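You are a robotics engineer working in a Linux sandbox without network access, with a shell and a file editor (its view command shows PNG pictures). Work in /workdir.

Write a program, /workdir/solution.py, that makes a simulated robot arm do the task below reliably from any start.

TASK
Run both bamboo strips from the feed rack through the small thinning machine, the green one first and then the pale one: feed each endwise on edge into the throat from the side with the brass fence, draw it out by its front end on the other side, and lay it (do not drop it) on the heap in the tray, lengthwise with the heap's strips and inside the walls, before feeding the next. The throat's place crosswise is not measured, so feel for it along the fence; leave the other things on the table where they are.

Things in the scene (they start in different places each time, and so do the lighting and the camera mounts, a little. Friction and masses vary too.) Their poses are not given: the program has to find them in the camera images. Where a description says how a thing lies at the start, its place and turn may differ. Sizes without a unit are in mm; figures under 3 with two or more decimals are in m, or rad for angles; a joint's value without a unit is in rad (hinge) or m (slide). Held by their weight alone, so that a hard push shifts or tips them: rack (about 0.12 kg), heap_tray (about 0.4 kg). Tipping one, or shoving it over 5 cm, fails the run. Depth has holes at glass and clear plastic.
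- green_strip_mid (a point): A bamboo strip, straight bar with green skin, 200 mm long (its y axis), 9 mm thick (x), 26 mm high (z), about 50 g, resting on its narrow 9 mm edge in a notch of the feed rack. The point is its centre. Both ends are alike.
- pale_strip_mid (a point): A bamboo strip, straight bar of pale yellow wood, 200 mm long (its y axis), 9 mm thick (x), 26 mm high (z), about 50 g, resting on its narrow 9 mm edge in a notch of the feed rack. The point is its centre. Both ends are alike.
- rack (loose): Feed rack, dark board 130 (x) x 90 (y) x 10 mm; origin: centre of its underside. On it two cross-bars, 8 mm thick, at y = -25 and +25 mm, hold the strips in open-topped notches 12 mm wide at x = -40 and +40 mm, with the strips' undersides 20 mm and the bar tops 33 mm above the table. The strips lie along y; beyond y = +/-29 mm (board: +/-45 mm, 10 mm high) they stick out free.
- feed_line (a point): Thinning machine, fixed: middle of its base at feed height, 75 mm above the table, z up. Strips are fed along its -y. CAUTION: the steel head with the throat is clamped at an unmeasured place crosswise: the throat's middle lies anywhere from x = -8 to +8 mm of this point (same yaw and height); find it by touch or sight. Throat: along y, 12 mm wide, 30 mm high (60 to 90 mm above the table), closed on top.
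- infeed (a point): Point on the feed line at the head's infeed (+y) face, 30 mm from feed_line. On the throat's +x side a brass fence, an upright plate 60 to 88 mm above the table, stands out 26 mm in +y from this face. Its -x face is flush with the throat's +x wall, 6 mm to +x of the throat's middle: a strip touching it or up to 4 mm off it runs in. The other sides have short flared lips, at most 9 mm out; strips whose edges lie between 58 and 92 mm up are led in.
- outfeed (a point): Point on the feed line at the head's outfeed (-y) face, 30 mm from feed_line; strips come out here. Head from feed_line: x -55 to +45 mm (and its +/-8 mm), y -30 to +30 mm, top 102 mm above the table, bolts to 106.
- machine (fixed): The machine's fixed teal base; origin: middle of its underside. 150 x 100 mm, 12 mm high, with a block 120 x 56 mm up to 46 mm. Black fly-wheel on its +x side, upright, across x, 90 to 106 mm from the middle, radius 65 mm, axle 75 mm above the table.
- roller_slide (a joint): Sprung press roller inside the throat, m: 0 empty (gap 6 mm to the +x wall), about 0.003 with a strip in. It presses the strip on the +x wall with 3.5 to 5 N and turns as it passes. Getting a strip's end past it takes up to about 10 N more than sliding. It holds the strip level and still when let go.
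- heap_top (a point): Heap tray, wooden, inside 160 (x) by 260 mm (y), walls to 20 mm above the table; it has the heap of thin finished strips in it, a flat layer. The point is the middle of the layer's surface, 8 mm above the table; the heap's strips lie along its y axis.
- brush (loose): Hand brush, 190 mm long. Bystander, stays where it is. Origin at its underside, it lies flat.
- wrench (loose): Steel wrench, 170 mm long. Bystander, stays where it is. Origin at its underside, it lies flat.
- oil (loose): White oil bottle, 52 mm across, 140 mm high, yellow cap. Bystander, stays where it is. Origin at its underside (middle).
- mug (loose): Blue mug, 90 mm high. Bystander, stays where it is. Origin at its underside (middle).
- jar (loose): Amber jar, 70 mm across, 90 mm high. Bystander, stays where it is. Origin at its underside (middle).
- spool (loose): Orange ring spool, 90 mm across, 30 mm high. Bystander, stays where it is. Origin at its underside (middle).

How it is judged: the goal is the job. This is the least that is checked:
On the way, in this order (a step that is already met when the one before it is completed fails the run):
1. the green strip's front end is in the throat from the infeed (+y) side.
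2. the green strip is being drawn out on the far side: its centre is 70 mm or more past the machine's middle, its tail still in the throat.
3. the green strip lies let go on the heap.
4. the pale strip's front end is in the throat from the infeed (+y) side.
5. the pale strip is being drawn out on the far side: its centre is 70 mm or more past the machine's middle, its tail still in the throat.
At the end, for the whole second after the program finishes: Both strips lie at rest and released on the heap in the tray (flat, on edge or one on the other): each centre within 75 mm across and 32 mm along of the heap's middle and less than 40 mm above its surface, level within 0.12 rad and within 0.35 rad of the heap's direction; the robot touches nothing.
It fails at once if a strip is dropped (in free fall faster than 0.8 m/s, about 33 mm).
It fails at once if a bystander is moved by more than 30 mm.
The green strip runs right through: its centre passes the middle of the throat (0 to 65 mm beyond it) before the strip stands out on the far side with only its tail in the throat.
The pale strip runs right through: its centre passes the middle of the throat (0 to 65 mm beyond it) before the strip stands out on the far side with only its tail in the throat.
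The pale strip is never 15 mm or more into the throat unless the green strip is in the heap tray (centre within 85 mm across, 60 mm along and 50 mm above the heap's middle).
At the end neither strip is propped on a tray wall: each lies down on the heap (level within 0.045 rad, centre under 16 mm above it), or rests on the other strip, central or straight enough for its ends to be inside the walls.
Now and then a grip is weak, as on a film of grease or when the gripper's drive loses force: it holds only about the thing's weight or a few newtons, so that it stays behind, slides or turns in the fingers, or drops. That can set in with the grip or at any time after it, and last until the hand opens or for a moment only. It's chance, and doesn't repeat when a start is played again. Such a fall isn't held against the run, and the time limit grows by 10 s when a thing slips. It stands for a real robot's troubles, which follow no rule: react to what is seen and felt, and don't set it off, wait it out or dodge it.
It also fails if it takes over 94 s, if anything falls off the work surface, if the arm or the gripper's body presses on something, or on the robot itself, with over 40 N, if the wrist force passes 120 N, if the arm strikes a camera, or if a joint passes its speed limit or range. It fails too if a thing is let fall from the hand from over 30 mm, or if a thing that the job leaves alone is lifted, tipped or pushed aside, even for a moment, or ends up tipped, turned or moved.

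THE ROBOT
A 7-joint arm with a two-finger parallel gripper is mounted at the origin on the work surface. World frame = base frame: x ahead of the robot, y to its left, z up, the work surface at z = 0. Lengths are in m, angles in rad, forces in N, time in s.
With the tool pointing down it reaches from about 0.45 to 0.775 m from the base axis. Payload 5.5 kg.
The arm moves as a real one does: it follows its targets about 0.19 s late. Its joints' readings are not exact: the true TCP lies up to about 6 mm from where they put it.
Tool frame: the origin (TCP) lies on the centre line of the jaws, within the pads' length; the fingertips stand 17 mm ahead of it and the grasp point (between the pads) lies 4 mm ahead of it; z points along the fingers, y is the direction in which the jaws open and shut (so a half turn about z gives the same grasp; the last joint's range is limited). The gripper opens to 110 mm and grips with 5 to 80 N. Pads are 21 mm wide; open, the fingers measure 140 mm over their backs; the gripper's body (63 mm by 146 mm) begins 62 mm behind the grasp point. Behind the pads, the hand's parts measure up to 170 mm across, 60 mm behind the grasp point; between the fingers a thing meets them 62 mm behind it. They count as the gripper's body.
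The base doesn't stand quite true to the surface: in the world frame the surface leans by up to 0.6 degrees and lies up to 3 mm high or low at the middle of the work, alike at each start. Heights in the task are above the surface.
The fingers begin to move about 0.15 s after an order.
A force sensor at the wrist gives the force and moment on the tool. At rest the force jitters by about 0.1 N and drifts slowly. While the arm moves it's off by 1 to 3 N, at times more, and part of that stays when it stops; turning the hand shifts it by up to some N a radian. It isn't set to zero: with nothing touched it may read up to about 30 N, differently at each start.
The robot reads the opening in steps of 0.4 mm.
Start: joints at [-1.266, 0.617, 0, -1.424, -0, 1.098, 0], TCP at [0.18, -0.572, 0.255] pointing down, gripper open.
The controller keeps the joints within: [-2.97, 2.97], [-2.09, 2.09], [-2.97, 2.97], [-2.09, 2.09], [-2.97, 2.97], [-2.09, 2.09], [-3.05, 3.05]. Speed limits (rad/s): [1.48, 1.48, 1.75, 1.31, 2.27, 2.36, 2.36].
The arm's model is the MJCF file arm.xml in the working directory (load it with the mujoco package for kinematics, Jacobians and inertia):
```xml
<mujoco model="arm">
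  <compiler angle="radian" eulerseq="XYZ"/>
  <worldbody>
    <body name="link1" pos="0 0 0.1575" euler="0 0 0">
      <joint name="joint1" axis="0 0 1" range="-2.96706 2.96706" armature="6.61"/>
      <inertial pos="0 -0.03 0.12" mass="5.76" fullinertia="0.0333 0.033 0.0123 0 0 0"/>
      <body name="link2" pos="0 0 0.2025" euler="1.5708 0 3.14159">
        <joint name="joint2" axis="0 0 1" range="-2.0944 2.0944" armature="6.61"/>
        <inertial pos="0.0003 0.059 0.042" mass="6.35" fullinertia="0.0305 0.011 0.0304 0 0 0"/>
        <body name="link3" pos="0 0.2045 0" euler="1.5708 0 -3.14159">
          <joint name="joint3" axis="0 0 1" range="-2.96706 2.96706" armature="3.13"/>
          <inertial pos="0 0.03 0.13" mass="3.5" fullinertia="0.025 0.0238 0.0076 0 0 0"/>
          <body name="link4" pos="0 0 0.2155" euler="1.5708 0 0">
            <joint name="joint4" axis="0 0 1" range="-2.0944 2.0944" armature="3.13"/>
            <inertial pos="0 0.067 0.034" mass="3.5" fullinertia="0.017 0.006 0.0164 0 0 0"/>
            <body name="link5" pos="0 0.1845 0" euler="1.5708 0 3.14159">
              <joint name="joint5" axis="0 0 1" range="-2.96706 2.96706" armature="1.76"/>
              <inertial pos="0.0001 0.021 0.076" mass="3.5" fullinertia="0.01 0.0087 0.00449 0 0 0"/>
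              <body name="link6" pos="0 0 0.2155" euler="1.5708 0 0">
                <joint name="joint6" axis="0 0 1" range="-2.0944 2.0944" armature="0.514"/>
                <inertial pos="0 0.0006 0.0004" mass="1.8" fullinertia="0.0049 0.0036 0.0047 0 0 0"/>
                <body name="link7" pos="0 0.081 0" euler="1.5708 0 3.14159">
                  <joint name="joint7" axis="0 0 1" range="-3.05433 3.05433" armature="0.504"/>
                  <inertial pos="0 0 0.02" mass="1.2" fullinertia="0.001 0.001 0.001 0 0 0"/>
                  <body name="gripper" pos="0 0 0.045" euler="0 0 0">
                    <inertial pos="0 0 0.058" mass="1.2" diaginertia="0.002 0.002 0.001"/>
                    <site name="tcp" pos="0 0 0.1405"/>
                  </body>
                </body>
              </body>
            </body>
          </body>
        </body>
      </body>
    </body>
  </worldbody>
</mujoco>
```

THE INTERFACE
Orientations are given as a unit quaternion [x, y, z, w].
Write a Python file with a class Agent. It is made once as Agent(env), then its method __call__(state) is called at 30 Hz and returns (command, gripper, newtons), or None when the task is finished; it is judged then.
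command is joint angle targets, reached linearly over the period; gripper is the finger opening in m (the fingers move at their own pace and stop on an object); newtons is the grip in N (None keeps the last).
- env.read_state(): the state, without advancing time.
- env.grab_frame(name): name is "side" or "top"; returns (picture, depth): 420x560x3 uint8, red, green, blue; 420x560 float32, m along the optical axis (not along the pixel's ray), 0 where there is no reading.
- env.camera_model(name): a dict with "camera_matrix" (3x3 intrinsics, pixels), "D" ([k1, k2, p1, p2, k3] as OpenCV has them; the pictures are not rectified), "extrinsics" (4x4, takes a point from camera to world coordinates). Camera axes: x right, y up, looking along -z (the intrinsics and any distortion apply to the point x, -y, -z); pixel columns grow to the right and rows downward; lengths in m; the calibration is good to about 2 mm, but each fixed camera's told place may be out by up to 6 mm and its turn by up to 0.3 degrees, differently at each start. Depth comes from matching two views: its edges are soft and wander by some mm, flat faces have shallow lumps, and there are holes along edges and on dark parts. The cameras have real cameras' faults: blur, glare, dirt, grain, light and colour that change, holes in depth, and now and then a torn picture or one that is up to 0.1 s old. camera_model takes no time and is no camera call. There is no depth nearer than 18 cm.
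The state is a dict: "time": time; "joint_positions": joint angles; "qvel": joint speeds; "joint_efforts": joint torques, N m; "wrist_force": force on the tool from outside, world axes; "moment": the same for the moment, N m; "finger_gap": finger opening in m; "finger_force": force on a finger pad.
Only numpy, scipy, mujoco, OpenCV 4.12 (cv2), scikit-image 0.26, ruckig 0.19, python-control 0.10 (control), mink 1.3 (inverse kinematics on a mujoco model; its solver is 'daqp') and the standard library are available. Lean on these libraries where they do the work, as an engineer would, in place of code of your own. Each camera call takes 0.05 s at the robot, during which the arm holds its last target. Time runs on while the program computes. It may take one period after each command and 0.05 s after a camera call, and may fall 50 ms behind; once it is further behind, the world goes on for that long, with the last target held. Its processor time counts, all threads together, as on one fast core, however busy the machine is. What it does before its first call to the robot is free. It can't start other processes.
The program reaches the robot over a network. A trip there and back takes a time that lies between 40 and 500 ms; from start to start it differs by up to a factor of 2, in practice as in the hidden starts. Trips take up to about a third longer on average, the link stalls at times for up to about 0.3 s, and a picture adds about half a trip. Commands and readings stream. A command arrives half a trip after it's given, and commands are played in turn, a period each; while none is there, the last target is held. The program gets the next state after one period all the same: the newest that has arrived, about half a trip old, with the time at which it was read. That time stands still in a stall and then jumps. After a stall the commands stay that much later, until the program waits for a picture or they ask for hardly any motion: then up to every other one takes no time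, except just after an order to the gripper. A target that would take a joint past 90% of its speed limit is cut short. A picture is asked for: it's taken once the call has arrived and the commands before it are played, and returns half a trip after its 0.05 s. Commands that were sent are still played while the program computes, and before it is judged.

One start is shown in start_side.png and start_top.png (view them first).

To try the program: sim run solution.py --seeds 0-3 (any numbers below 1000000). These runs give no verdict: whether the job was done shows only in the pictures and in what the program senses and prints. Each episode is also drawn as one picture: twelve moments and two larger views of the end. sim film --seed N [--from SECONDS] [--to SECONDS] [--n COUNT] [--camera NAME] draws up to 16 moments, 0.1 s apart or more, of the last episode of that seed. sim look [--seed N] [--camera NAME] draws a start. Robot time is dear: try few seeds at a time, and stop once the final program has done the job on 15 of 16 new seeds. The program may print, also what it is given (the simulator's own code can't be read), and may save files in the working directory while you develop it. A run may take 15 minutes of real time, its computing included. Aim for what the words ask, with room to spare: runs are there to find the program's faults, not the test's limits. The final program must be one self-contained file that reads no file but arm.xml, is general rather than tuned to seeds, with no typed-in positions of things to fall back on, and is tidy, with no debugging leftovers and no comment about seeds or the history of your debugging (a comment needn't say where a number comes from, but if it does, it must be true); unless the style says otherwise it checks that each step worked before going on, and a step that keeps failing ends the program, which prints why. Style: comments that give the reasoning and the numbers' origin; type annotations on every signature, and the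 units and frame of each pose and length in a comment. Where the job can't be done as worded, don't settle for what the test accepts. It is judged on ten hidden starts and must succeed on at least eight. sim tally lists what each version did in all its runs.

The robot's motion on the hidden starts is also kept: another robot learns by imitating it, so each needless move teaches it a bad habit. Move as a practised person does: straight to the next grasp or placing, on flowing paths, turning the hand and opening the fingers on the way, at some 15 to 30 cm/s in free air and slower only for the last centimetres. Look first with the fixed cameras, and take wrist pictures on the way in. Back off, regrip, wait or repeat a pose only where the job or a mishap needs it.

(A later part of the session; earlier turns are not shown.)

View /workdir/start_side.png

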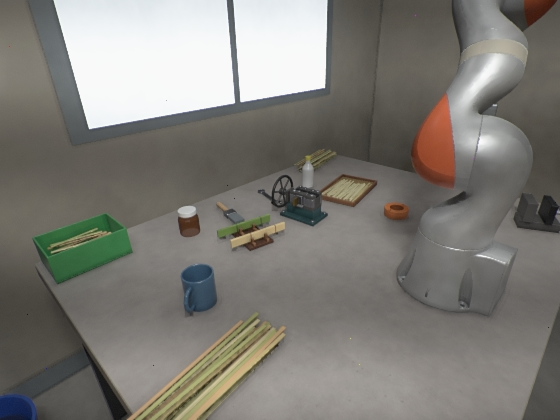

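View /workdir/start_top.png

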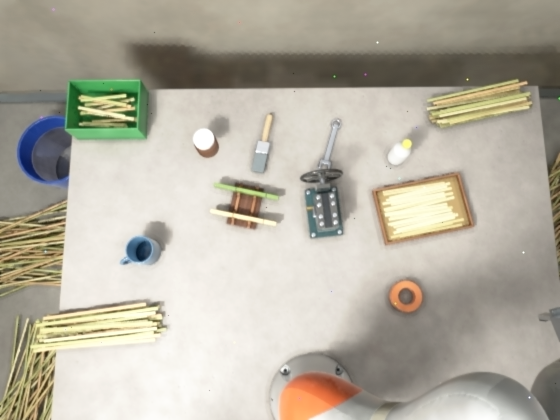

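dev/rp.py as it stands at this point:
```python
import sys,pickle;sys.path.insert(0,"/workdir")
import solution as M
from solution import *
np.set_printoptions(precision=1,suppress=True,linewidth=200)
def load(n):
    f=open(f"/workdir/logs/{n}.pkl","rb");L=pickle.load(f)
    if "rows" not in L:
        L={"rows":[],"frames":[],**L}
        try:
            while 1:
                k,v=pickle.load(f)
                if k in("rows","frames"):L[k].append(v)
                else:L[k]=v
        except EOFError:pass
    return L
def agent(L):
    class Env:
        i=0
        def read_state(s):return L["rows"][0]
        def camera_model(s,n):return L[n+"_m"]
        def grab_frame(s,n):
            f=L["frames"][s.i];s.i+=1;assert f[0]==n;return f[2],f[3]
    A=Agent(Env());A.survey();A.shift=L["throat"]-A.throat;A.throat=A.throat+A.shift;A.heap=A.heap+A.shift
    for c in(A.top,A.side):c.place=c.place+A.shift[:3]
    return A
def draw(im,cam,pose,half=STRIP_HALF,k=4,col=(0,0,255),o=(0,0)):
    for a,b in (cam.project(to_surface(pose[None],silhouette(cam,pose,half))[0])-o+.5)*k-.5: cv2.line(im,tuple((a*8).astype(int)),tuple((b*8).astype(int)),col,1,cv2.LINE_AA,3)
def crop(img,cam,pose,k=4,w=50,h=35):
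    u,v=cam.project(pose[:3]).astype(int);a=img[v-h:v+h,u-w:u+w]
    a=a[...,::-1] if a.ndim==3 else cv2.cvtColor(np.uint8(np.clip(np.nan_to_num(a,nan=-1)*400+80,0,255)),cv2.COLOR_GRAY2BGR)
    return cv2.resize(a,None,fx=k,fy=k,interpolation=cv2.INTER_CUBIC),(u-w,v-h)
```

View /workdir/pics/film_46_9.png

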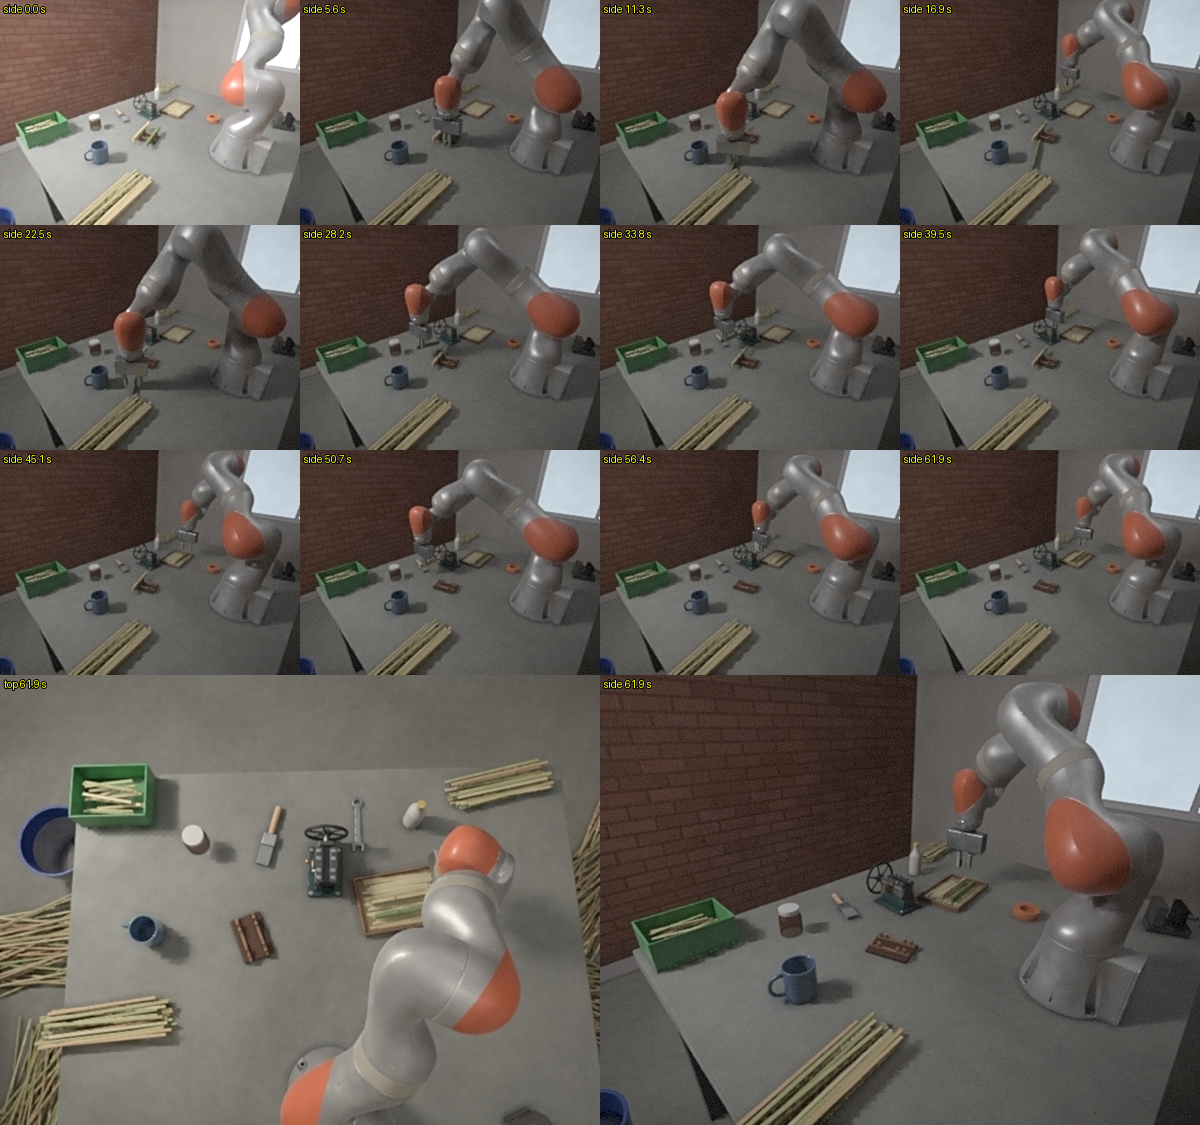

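```bash
cd /workdir && md5sum solution.py && sim run solution.py --seeds 100-103
```

```text
584244acefcef836a25770069a5c5c7c  solution.py
seed 100: ran (44.43 s, 1.08 s of it while the program computed)
  peaks (forces smoothed over 0.04 s; joint_speed as a share of its limit): {'wrist_N': 18.57, 'joint_speed': 0.5}
  printed:
    The pale strip: it slipped as it was lifted.
    The pale strip: it slipped as it was lifted.
    The pale strip: it was not seen to lie inside the walls.
    Both strips lie on the heap.
seed 101: ran (39.44 s, 1.07 s of it while the program computed)
  peaks (forces smoothed over 0.04 s; joint_speed as a share of its limit): {'wrist_N': 22.73, 'joint_speed': 0.7}
  printed:
    The pale strip: it was not seen to lie inside the walls.
    Both strips lie on the heap.
seed 102: ran (41.49 s, 0.66 s of it while the program computed)
  peaks (forces smoothed over 0.04 s; joint_speed as a share of its limit): {'wrist_N': 5.14, 'joint_speed': 0.48}
  printed:
    Both strips lie on the heap.
seed 103: ran (43.58 s, 0.66 s of it while the program computed)
  peaks (forces smoothed over 0.04 s; joint_speed as a share of its limit): {'wrist_N': 20.9, 'joint_speed': 0.45}
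  printed:
    The green strip: it slipped as it was lifted.
    The pale strip: it stayed behind as the hand pushed.
    Both strips lie on the heap.
seed 100 drawn, picture: /workdir/pics/film_50_100.png
seed 101 drawn, picture: /workdir/pics/film_50_101.png
seed 102 drawn, picture: /workdir/pics/film_50_102.png
seed 103 drawn, picture: /workdir/pics/film_50_103.png
4 run
```

View /workdir/pics/film_50_100.png

View /workdir/pics/film_50_101.png

View /workdir/pics/film_50_102.png

View /workdir/pics/film_50_103.png

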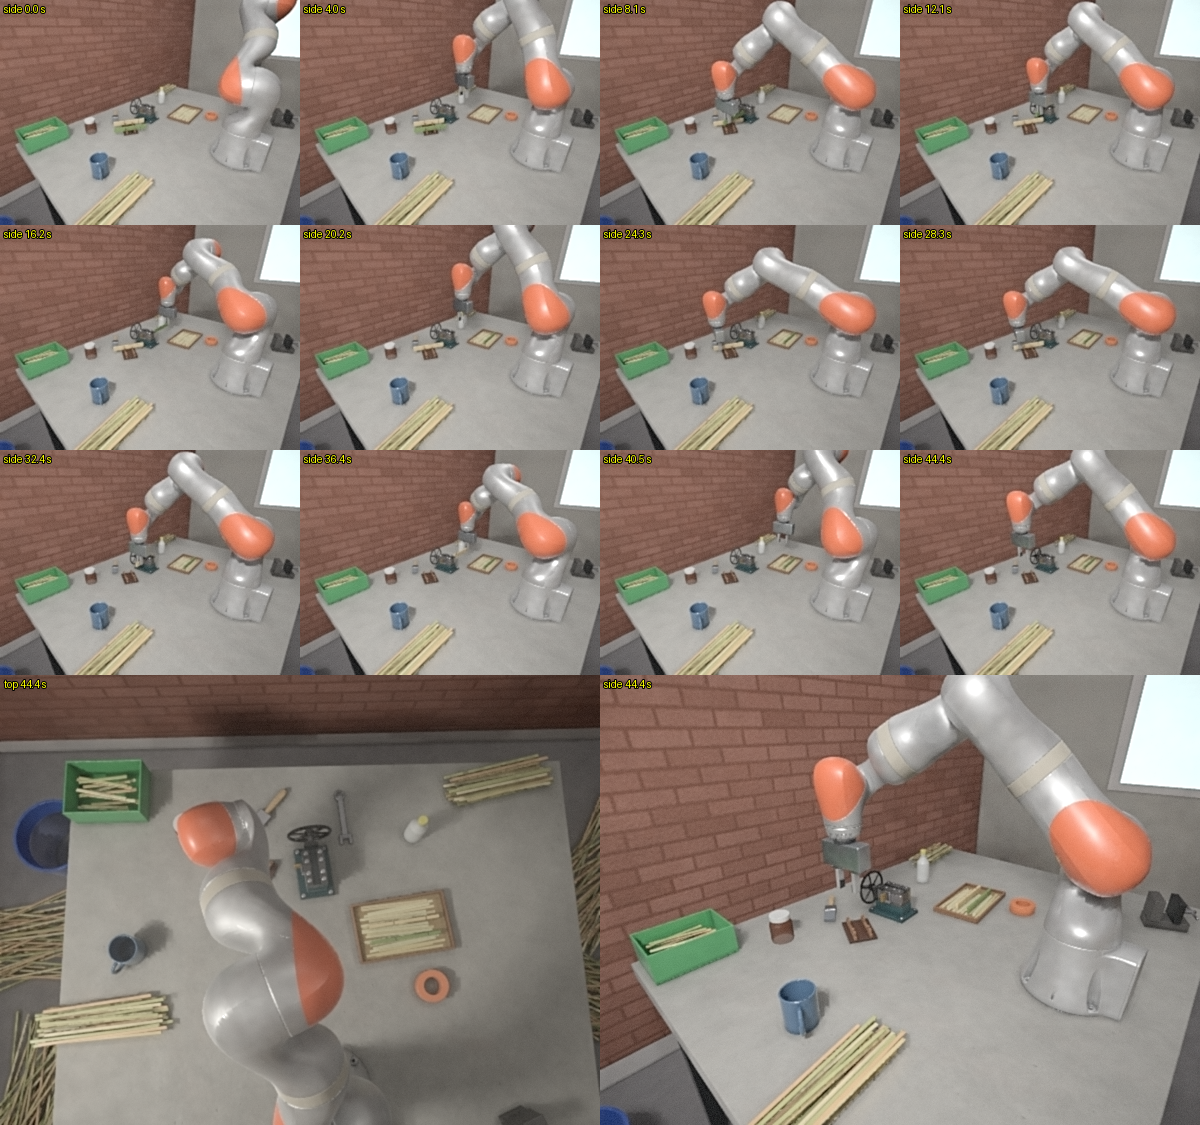

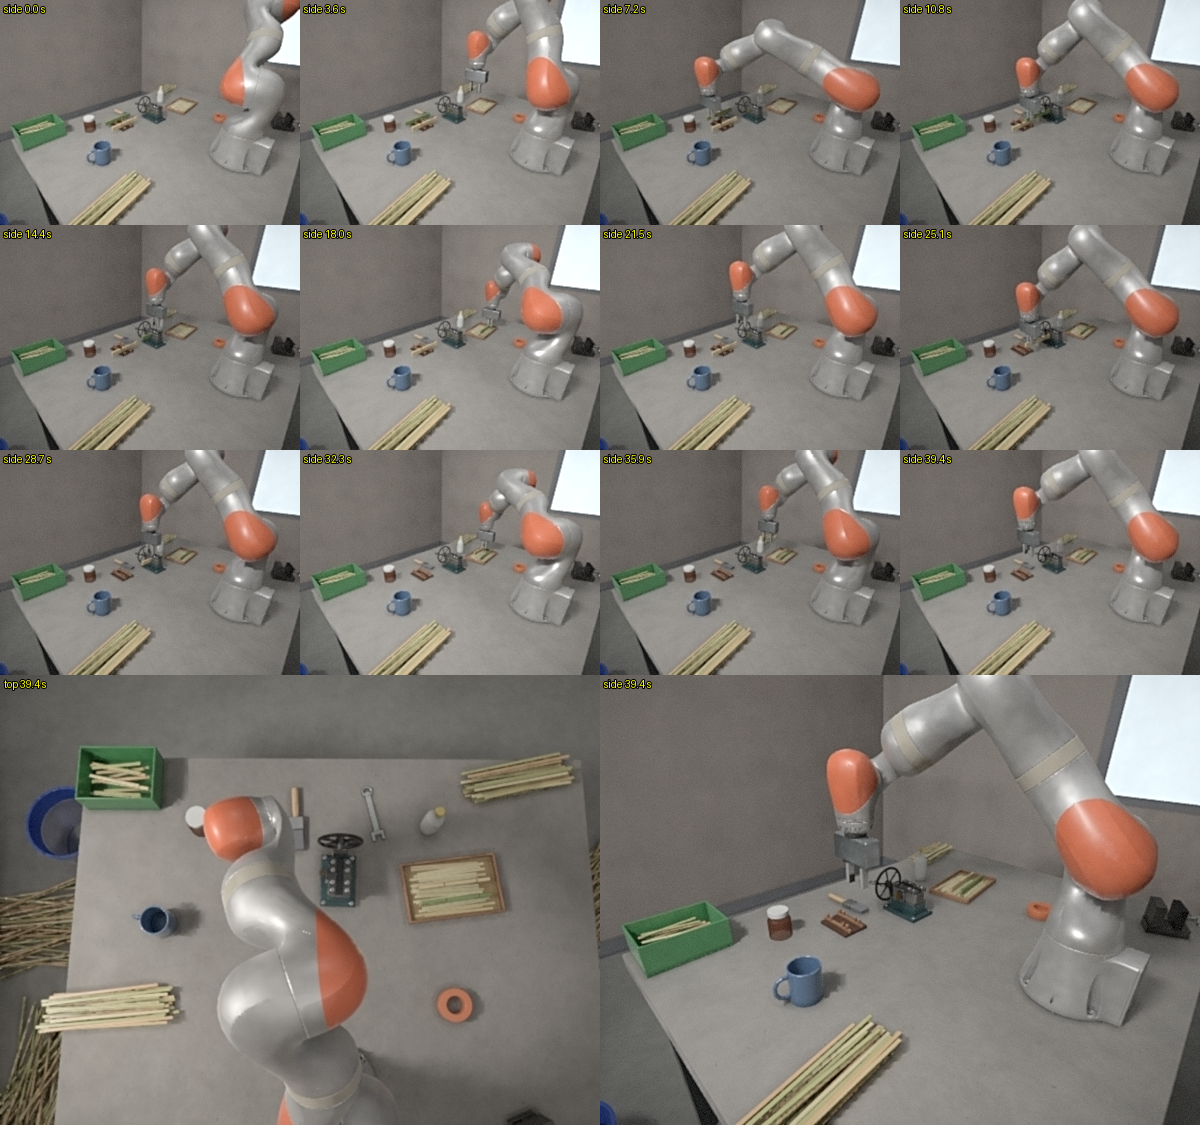

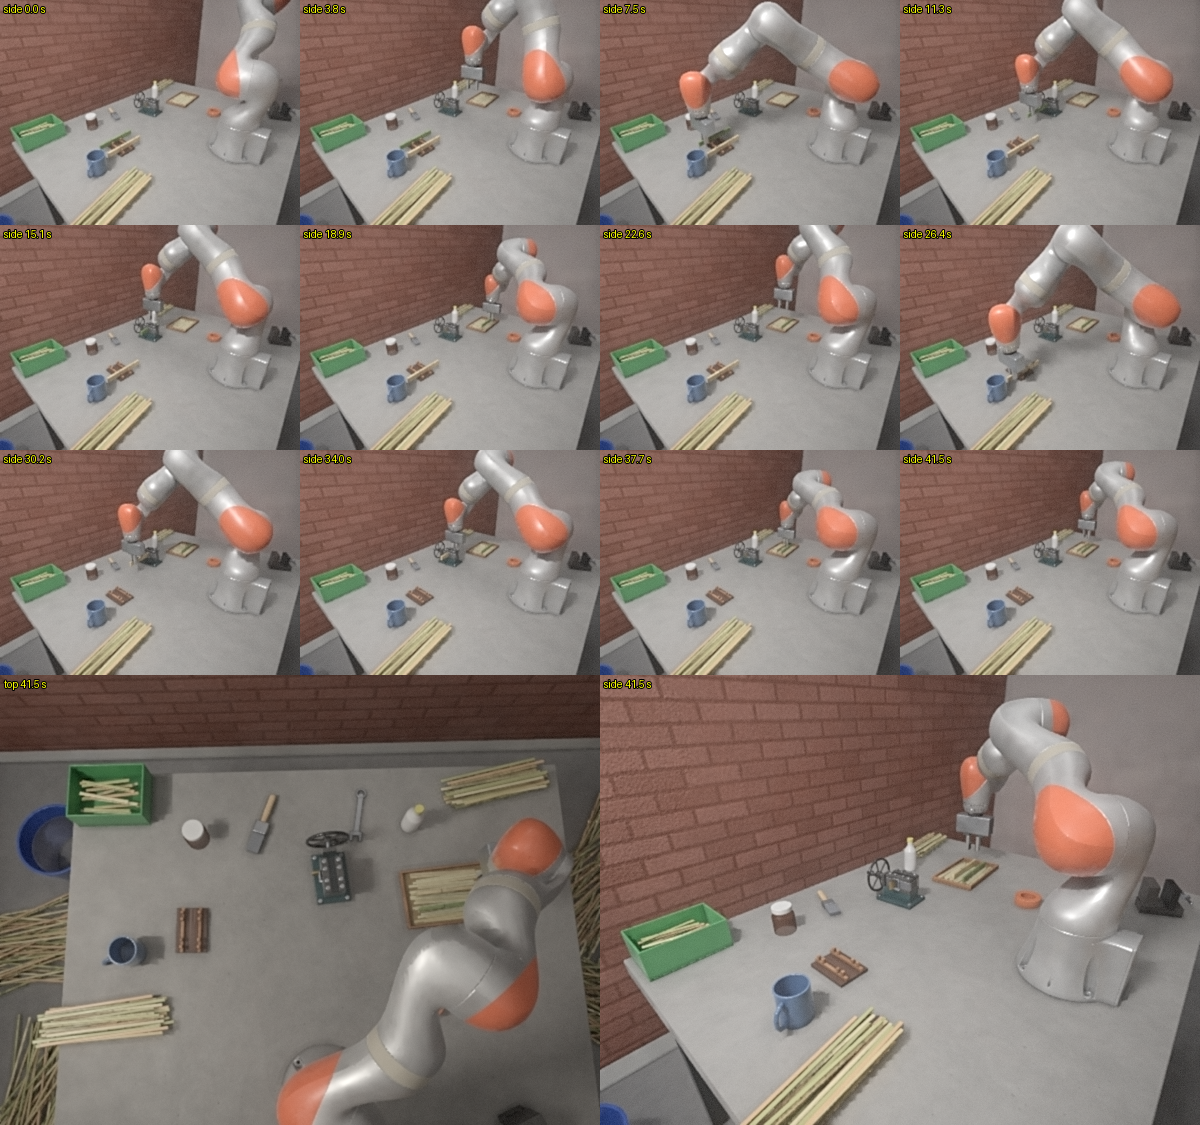

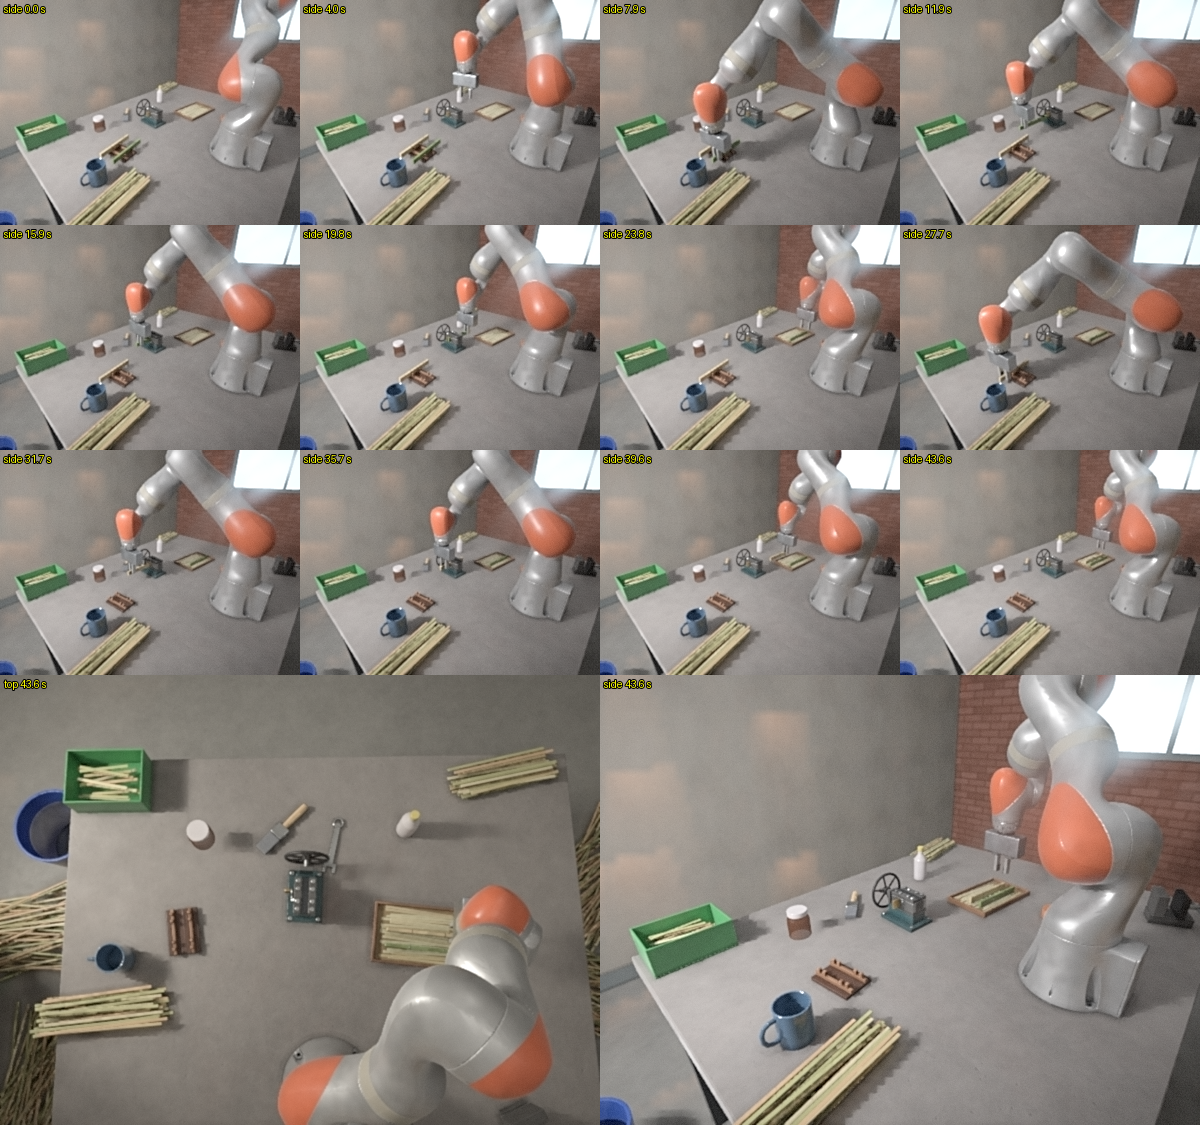

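```bash
cd /workdir && sim run dev/run.py --seeds 100-101 | grep -v "drawn\|printed"; cat dev/t5.py
```

```text
seed 100: ran (39.55 s, 0.54 s of it while the program computed)
  peaks (forces smoothed over 0.04 s; joint_speed as a share of its limit): {'wrist_N': 18.2, 'joint_speed': 0.5}
    LOG 28619_31637
      [force dip 28.1 N at 23.9 in feed/pick/follow]
    The pale strip: it slipped as it was lifted.
    Both strips lie on the heap.
seed 101: ran (35.88 s, 0.53 s of it while the program computed)
  peaks (forces smoothed over 0.04 s; joint_speed as a share of its limit): {'wrist_N': 22.73, 'joint_speed': 0.7}
    LOG 28619_31638
    Both strips lie on the heap.
2 run
from rp import *
import time,glob,os
O=[]
for n in sys.argv[1:]:
    L=load(n);A=agent(L);R=L["rows"];st=A.strips[0];print(n)
    for s in A.strips:s.pose=s.pose+A.shift;s.racked=s.racked+A.shift
    for j,(c,i,im,z) in enumerate(L["frames"]):
        if j<4 or i<1:continue
        r=R[i-1];A.target=r["target"];A.look=lambda cam:View(cam,[(im,z)]);t=time.time()
        if c=="top" and "lay" in r["phase"]:
            e=shifted(r["target"],y=.065*("draw" in r["phase"]),z=-.007);p,k=fit_strip([A.look(A.top).news(A.scene,st.colour,st.racked)],e,[.012,.045,0,.06,0]);print(st.colour,"lay",within(e,p)*1e3,k.round(3));st.pose=p;st=A.strips[1]
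        if c=="top" and "find_again" in r["phase"]:
            Vs=[A.look(A.top),View(A.side,[L["frames"][j+1][2:]])];o=A.strips[st.colour=="green"]
            ev=[v.news(b,st.colour,st.racked).without(o.pose,o.half+.008) for v,b in zip(Vs,(A.scene,A.side_scene))]
            O.append(np.hstack([v.scattered(e)[40:140,50:300][::-1,::-1] for v,e in zip(Vs,ev)]))
            p,f=find_stray(Vs,ev,A.heap);print(st.colour,"stray",within(A.heap,p)*1e3,within(A.throat,p)*1e3,np.degrees(p[3:]-A.heap[3:]),f,round(time.time()-t,2))
while len(O)%3:O.append(O[0]*0)
cv2.imwrite("pics/a.png",np.uint8(np.vstack([np.hstack(O[i:i+3]) for i in range(0,len(O),3)])*1000))
```

```bash
cd /workdir && cat > dev/t12.py <<'E'
from rp import *
import glob,os,pickle
D=[]
for f in sorted(glob.glob("/workdir/logs/*.pkl"),key=os.path.getmtime)[::-1][:70]:
    n=os.path.basename(f)[:-4]
    try:L=load(n);A=agent(L)
    except Exception:continue
    R=L["rows"];st=A.strips[0];oth=None
    for s in A.strips:s.pose=s.pose+A.shift;s.racked=s.racked+A.shift
    for j,(c,i,im,z) in enumerate(L["frames"]):
        if j<4 or i<1:continue
        r=R[i-1]
        if c=="top" and "draw/lay" in r.get("phase",""):
            e=raised(shifted(r["target"],y=.065),.021);D.append((n,st.colour,A.scene,View(A.top,[(im,z)]),st.racked,e,A.heap,im));st=A.strips[1]
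pickle.dump(D,open("dev/lays.pkl","wb"));print(len(D))
E
python dev/t12.py; cat > dev/t13.py <<'E'
from rp import *
import pickle
O=[]
for n,col,sc,v,rk,e,heap,im in pickle.load(open("dev/lays.pkl","rb")):
    ev=v.news(sc,col,rk);p,k=fit_from_above(ev,e,[.012,.045,0,.06,0])
    vis=np.isfinite(ev.at(to_surface(e[None],level_grid(0,-.1,.1)))).mean()
    print(n,col,within(e,p)*1e3,"%.3f vis %.2f"%(k,vis),within(heap,e)*1e3)
    if col=="pale" and len(O)<12:
        a,o=crop(im,v.camera,e);b,_=crop(ev.image,v.camera,e);draw(b,v.camera,p,o=o);O.append(np.hstack([a,b]))
cv2.imwrite("pics/a.png",np.vstack([np.hstack(O[i:i+2]) for i in range(0,12,2)]))
E
python dev/t13.py
```

View /workdir/pics/a.png

```text
51
28619_31637 green [-0.6  3.9  0. ] 0.103 vis 0.76 [-32.   -6.4  13. ]
28619_31637 pale [-0.6  5.5  0. ] 0.046 vis 0.76 [13.5 -8.9 13. ]
28619_31638 green [-1.7  3.   0. ] 0.089 vis 0.76 [-32.   -7.3  13. ]
28619_31638 pale [-1.5  2.9  0. ] 0.043 vis 0.71 [12.3 -9.4 13. ]
28429_24879 green [-4.4  4.   0. ] 0.106 vis 0.67 [-32.   -8.1  13. ]
28429_24879 pale [-9.   1.8  0. ] 0.052 vis 0.67 [ 9.6 -8.2 13. ]
28071_22737 green [-5.2  4.7  0. ] 0.113 vis 0.67 [-32.   -5.9  13. ]
28071_22737 pale [-6.   5.3  0. ] 0.054 vis 0.62 [ 8.8 -7.4 13. ]
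27998_20439 green [-11.7   4.6   0. ] 0.026 vis 0.62 [ 9.8 -6.7 13. ]
27998_20442 green [-3.9  8.   0. ] 0.113 vis 0.71 [-32.   -7.6  13. ]
27873_16741 green [-5.   4.5  0. ] 0.112 vis 0.67 [-32.   -6.2  13. ]
27756_14050 green [-3.   0.8  0. ] 0.109 vis 0.81 [-32.   -8.4  13. ]
27756_14050 pale [-3.2  7.2  0. ] 0.055 vis 0.76 [11.2 -6.4 13. ]
27394_8267 green [-3.9  3.3  0. ] 0.142 vis 0.81 [-32.1 -10.4  13. ]
27394_8267 pale [-4.9  1.6  0. ] 0.078 vis 0.76 [10.  -4.8 13. ]
27394_8262 green [-3.8 -5.   0. ] 0.195 vis 0.86 [-32.   -3.7  13. ]
27394_8262 pale [-2.9 41.3  0. ] 0.009 vis 0.86 [ 10.3 -12.9  13. ]
27394_8268 green [-1.5  0.5  0. ] 0.101 vis 0.71 [-32.   -3.7  13. ]
27394_8268 pale [-0.3 11.4  0. ] 0.043 vis 0.71 [13.  -8.6 13. ]
27302_6936 green [-5.   0.8  0. ] 0.090 vis 0.81 [-32.   -8.7  13. ]
27302_6936 pale [-6.6  3.4  0. ] 0.067 vis 0.76 [ 9.  -9.8 13. ]
27186_5686 green [-4.   1.4  0. ] 0.095 vis 0.71 [-32.   -5.5  13. ]
26900_30854 green [-0.5  3.4  0. ] 0.101 vis 0.76 [-32.  -0.  13.]
26891_30312 green [-1.4  3.6  0. ] 0.131 vis 0.81 [-32.   -4.9  13. ]
26891_30312 pale [-2.8 15.8  0. ] 0.051 vis 0.76 [12.4 -4.8 13. ]
26889_30225 green [-1.8  1.5  0. ] 0.196 vis 0.90 [-32.   -5.9  13. ]
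26889_30225 pale [-5.   1.4  0. ] 0.080 vis 0.86 [12.2 -5.  13. ]
26889_30226 green [-3.1 10.5  0. ] 0.112 vis 0.71 [-32.   -8.2  13. ]
26889_30226 pale [-5.8 -0.1  0. ] 0.055 vis 0.67 [11.1 -4.8 13. ]
26842_28151 green [0.6 5.  0. ] 0.114 vis 0.76 [-32.   -9.8  13. ]
26842_28151 pale [-3.2 -2.   0. ] 0.046 vis 0.76 [14.7 -4.7 13. ]
26842_28149 green [-6.2  1.5  0. ] 0.086 vis 0.81 [-32.   -8.4  13. ]
26842_28149 pale [-8.2  5.2  0. ] 0.057 vis 0.76 [ 7.7 -8.6 13. ]
26842_28150 green [-1.9 -0.9  0. ] 0.101 vis 0.76 [-32.   -2.2  13. ]
26842_28150 pale [-2.1  4.4  0. ] 0.041 vis 0.71 [12.  -6.2 13. ]
26842_28154 green [-3.6 -1.4  0. ] 0.096 vis 0.71 [-32.   -7.4  13. ]
26842_28154 pale [-6.5 -0.8  0. ] 0.041 vis 0.67 [10.6 -3.6 13. ]
26754_23815 green [-1.8 -2.5  0. ] 0.098 vis 0.90 [-32.   -5.5  13. ]
26754_23815 pale [-2.3  6.8  0. ] 0.060 vis 0.90 [12.2 -9.1 13. ]
26754_23817 green [-1.6  4.1  0. ] 0.106 vis 0.71 [-32.  -6.  13.]
26754_23817 pale [-3.1  0.6  0. ] 0.042 vis 0.67 [13.2 -8.  13. ]
26754_23812 green [-2.5  2.1  0. ] 0.107 vis 0.81 [-32.   -4.6  13. ]
26754_23812 pale [-2.6  7.2  0. ] 0.064 vis 0.76 [11.  -4.8 13. ]
26754_23813 green [-4.   4.2  0. ] 0.110 vis 0.67 [-32.   -8.6  13. ]
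26754_23813 pale [-4.   4.7  0. ] 0.061 vis 0.62 [10.2 -8.1 13. ]
26317_16265 green [-3.4  5.5  0. ] 0.102 vis 0.90 [-32.   -5.9  13. ]
26317_16265 pale [-4.5  4.2  0. ] 0.062 vis 0.86 [10.1 -6.4 13. ]
26317_16262 green [-3.4  0.5  0. ] 0.106 vis 0.81 [-32.   -3.2  13. ]
26317_16262 pale [-3.7  5.1  0. ] 0.062 vis 0.76 [ 9.5 -4.2 13. ]
26317_16263 green [-3.5  5.9  0. ] 0.114 vis 0.67 [-32.  -5.  13.]
26317_16263 pale [-4.7  3.6  0. ] 0.057 vis 0.62 [11.1 -5.1 13. ]
```

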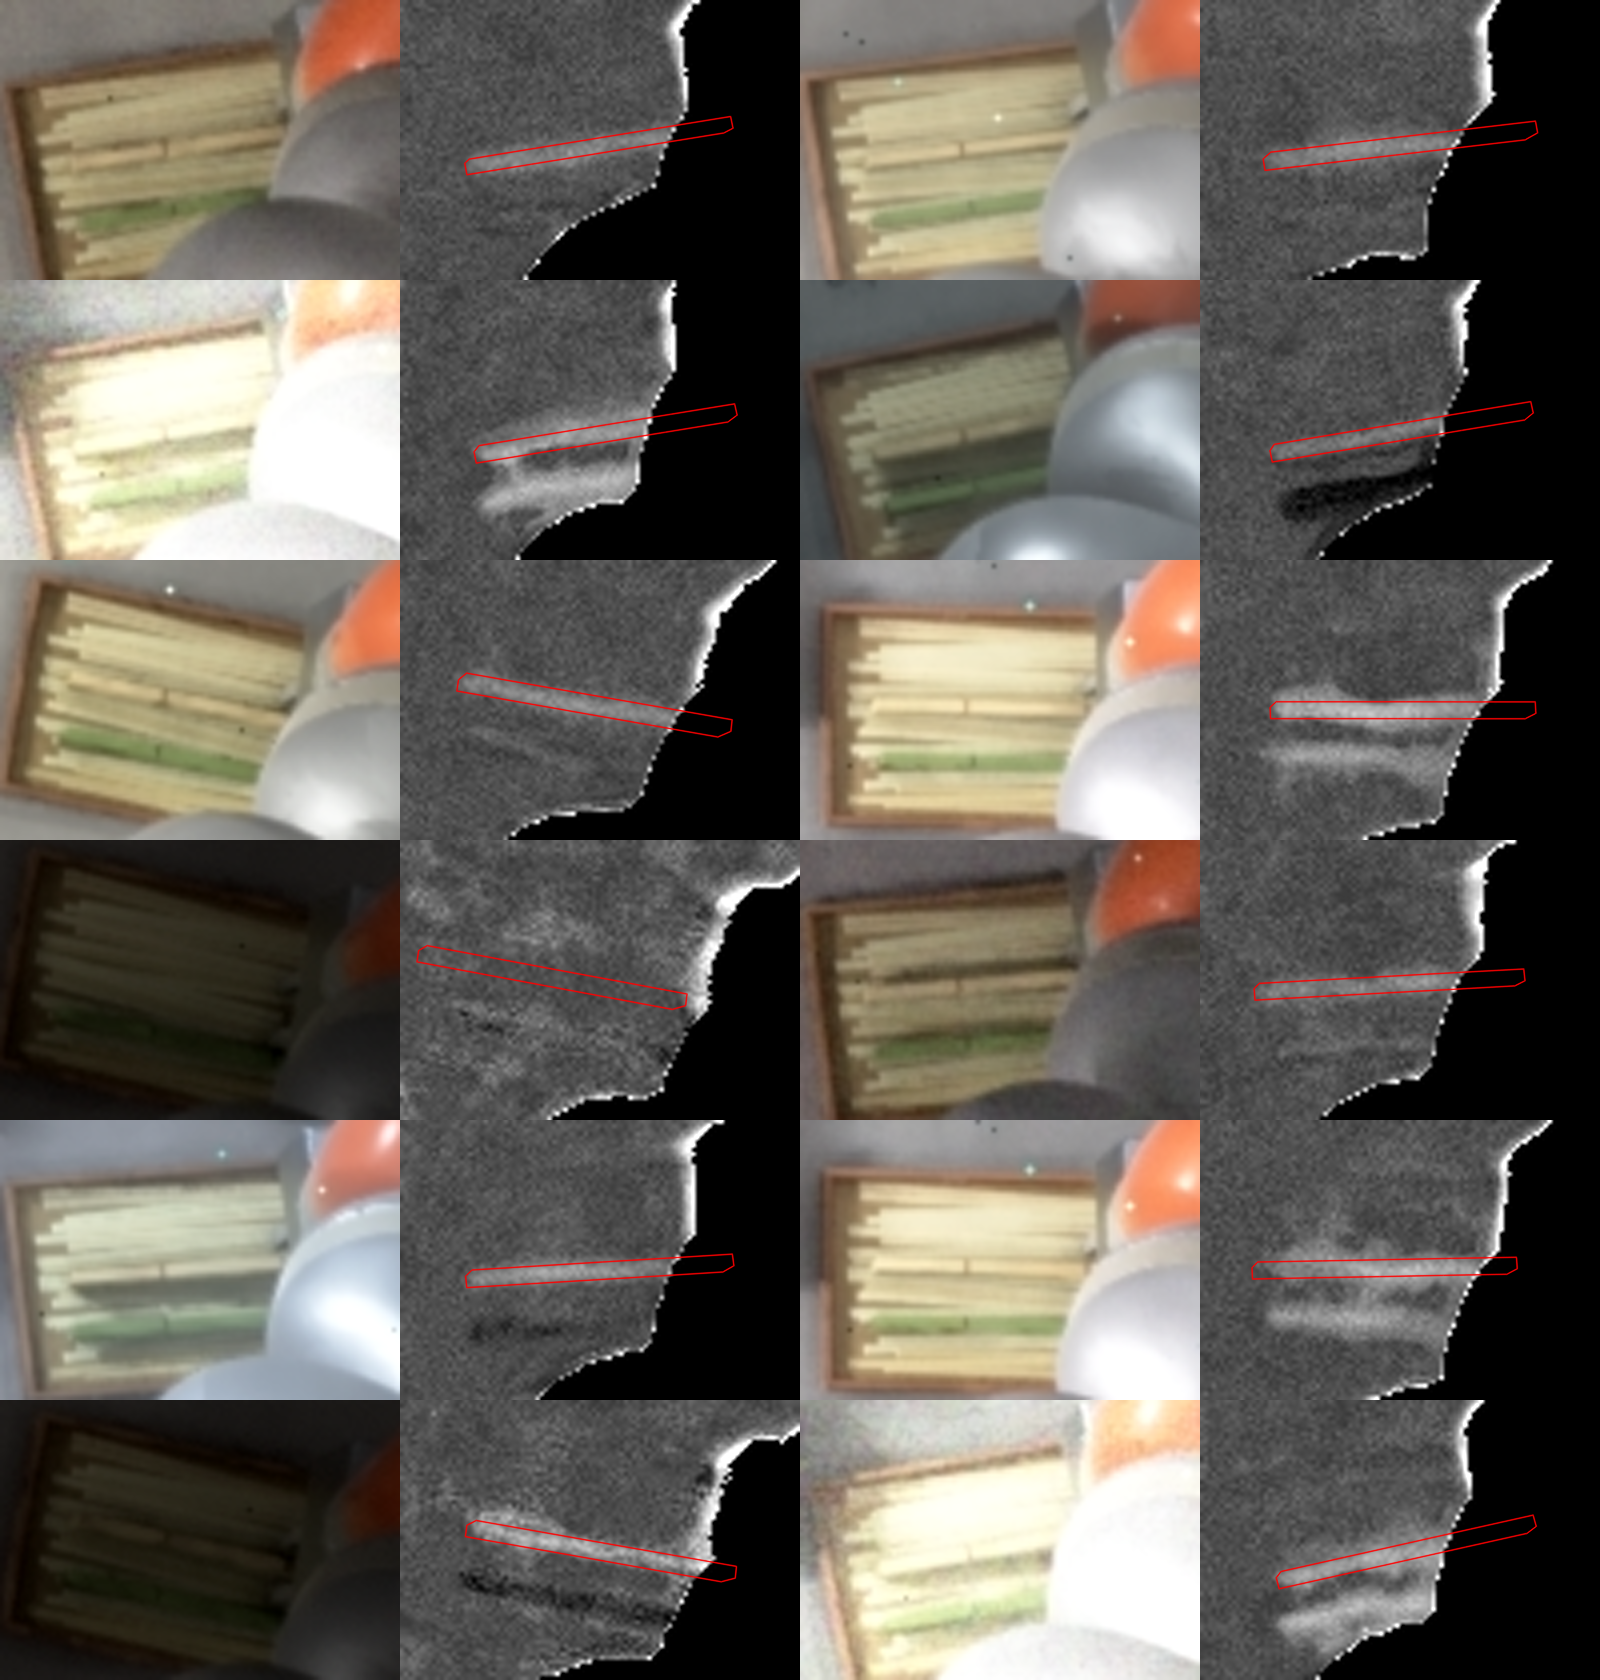

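```bash
cd /workdir && python dev/plot.py 28619_31637 22.5 29.5; cat > dev/t14.py <<'E'
from rp import *
import pickle
D=pickle.load(open("dev/lays.pkl","rb"))
rng=np.random.default_rng(0)
for n,col,sc,v,rk,e,heap,im in D:
    if col!="pale":continue
    ev=v.news(sc,col,rk);o=[]
    for t in range(8):
        g=shifted(e,x=rng.normal()*.002,y=.007+rng.normal()*.003)
        p,k=fit_from_above(ev,g,[.012,.045,0,.06,0]);o.append(within(heap,p)[1]*1e3)
    print(n,np.array(o))
E
python dev/t14.py
```

View /workdir/pics/a.png

```text
28619_31637 [-3.3 -6.3 -6.3 -6.3 -6.3 -6.3 -6.3 -6.3]
28619_31638 [-6.4 -6.2 -7.6 -6.4 -7.5 -6.1 -6.5 -7.5]
28429_24879 [-6.3 -6.4 -6.4 -6.4 -6.4 -6.5 -6.4 -6.4]
28071_22737 [-1.1 -1.1 -1.1 -1.1 -1.1 -1.1 -1.1 -1.1]
27756_14050 [ 1.4  1.5  1.8 36.6  1.5  1.7  0.8  1.4]
27394_8267 [-3.8 -3.1 -3.1 -3.1 -3.1 -3.1 -3.1 -3.9]
27394_8262 [ 28.1  -1.   28.3  -1.  -25.8  28.3  28.1  28.5]
27394_8268 [2.7 2.9 1.7 2.8 2.9 2.8 2.8 2.8]
27302_6936 [-6.5 -6.5 -6.5 23.1 -6.5 -6.5 -6.5 -6.6]
26891_30312 [11.  13.1 -1.2 -0.7 11.  -1.2 11.  10.9]
26889_30225 [-3.7 -3.7 -3.7 -3.6 -3.6 -3.7 -3.7 -3.7]
26889_30226 [-3.4 -4.9 -4.9 -4.9 -4.9 -2.6 -3.4 -3.4]
26842_28151 [-6.7 -6.7 -6.7 -7.5 -6.8 -6.5 -7.5 -6.7]
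26842_28149 [-3.4 -3.4 -3.4 -3.4 -4.3 -4.3 -4.2 -4.4]
26842_28150 [-1.8 -1.9 -1.9 -1.9 -2.2 -1.9 -1.9 -1.9]
26842_28154 [-4.4 -5.2 -5.2 -4.4 -4.3 -4.4 -4.3 -4.4]
26754_23815 [-2.3 -2.1 -2.2 -2.2 -2.2 -1.3 -2.2 -2.2]
26754_23817 [-7.4 -7.6 -7.4 -7.5 -7.5 -7.4 -7.5 -7.5]
26754_23812 [3.3 2.5 2.4 3.3 2.3 2.4 3.3 3.3]
26754_23813 [-3.3 -2.4 -3.3 -3.3 -3.4 -3.4 -3.4 -2.3]
26317_16265 [-1.4 -1.7 -2.2 -1.4 -2.2 -1.6 -1.3 -1.3]
26317_16262 [ 0.1  0.1 13.8  1.   0.9  0.9  1.   1. ]
26317_16263 [-1.8 -1.5 -1.7 -1.5 -1.5 -1.5 -1.5 -1.6]
```

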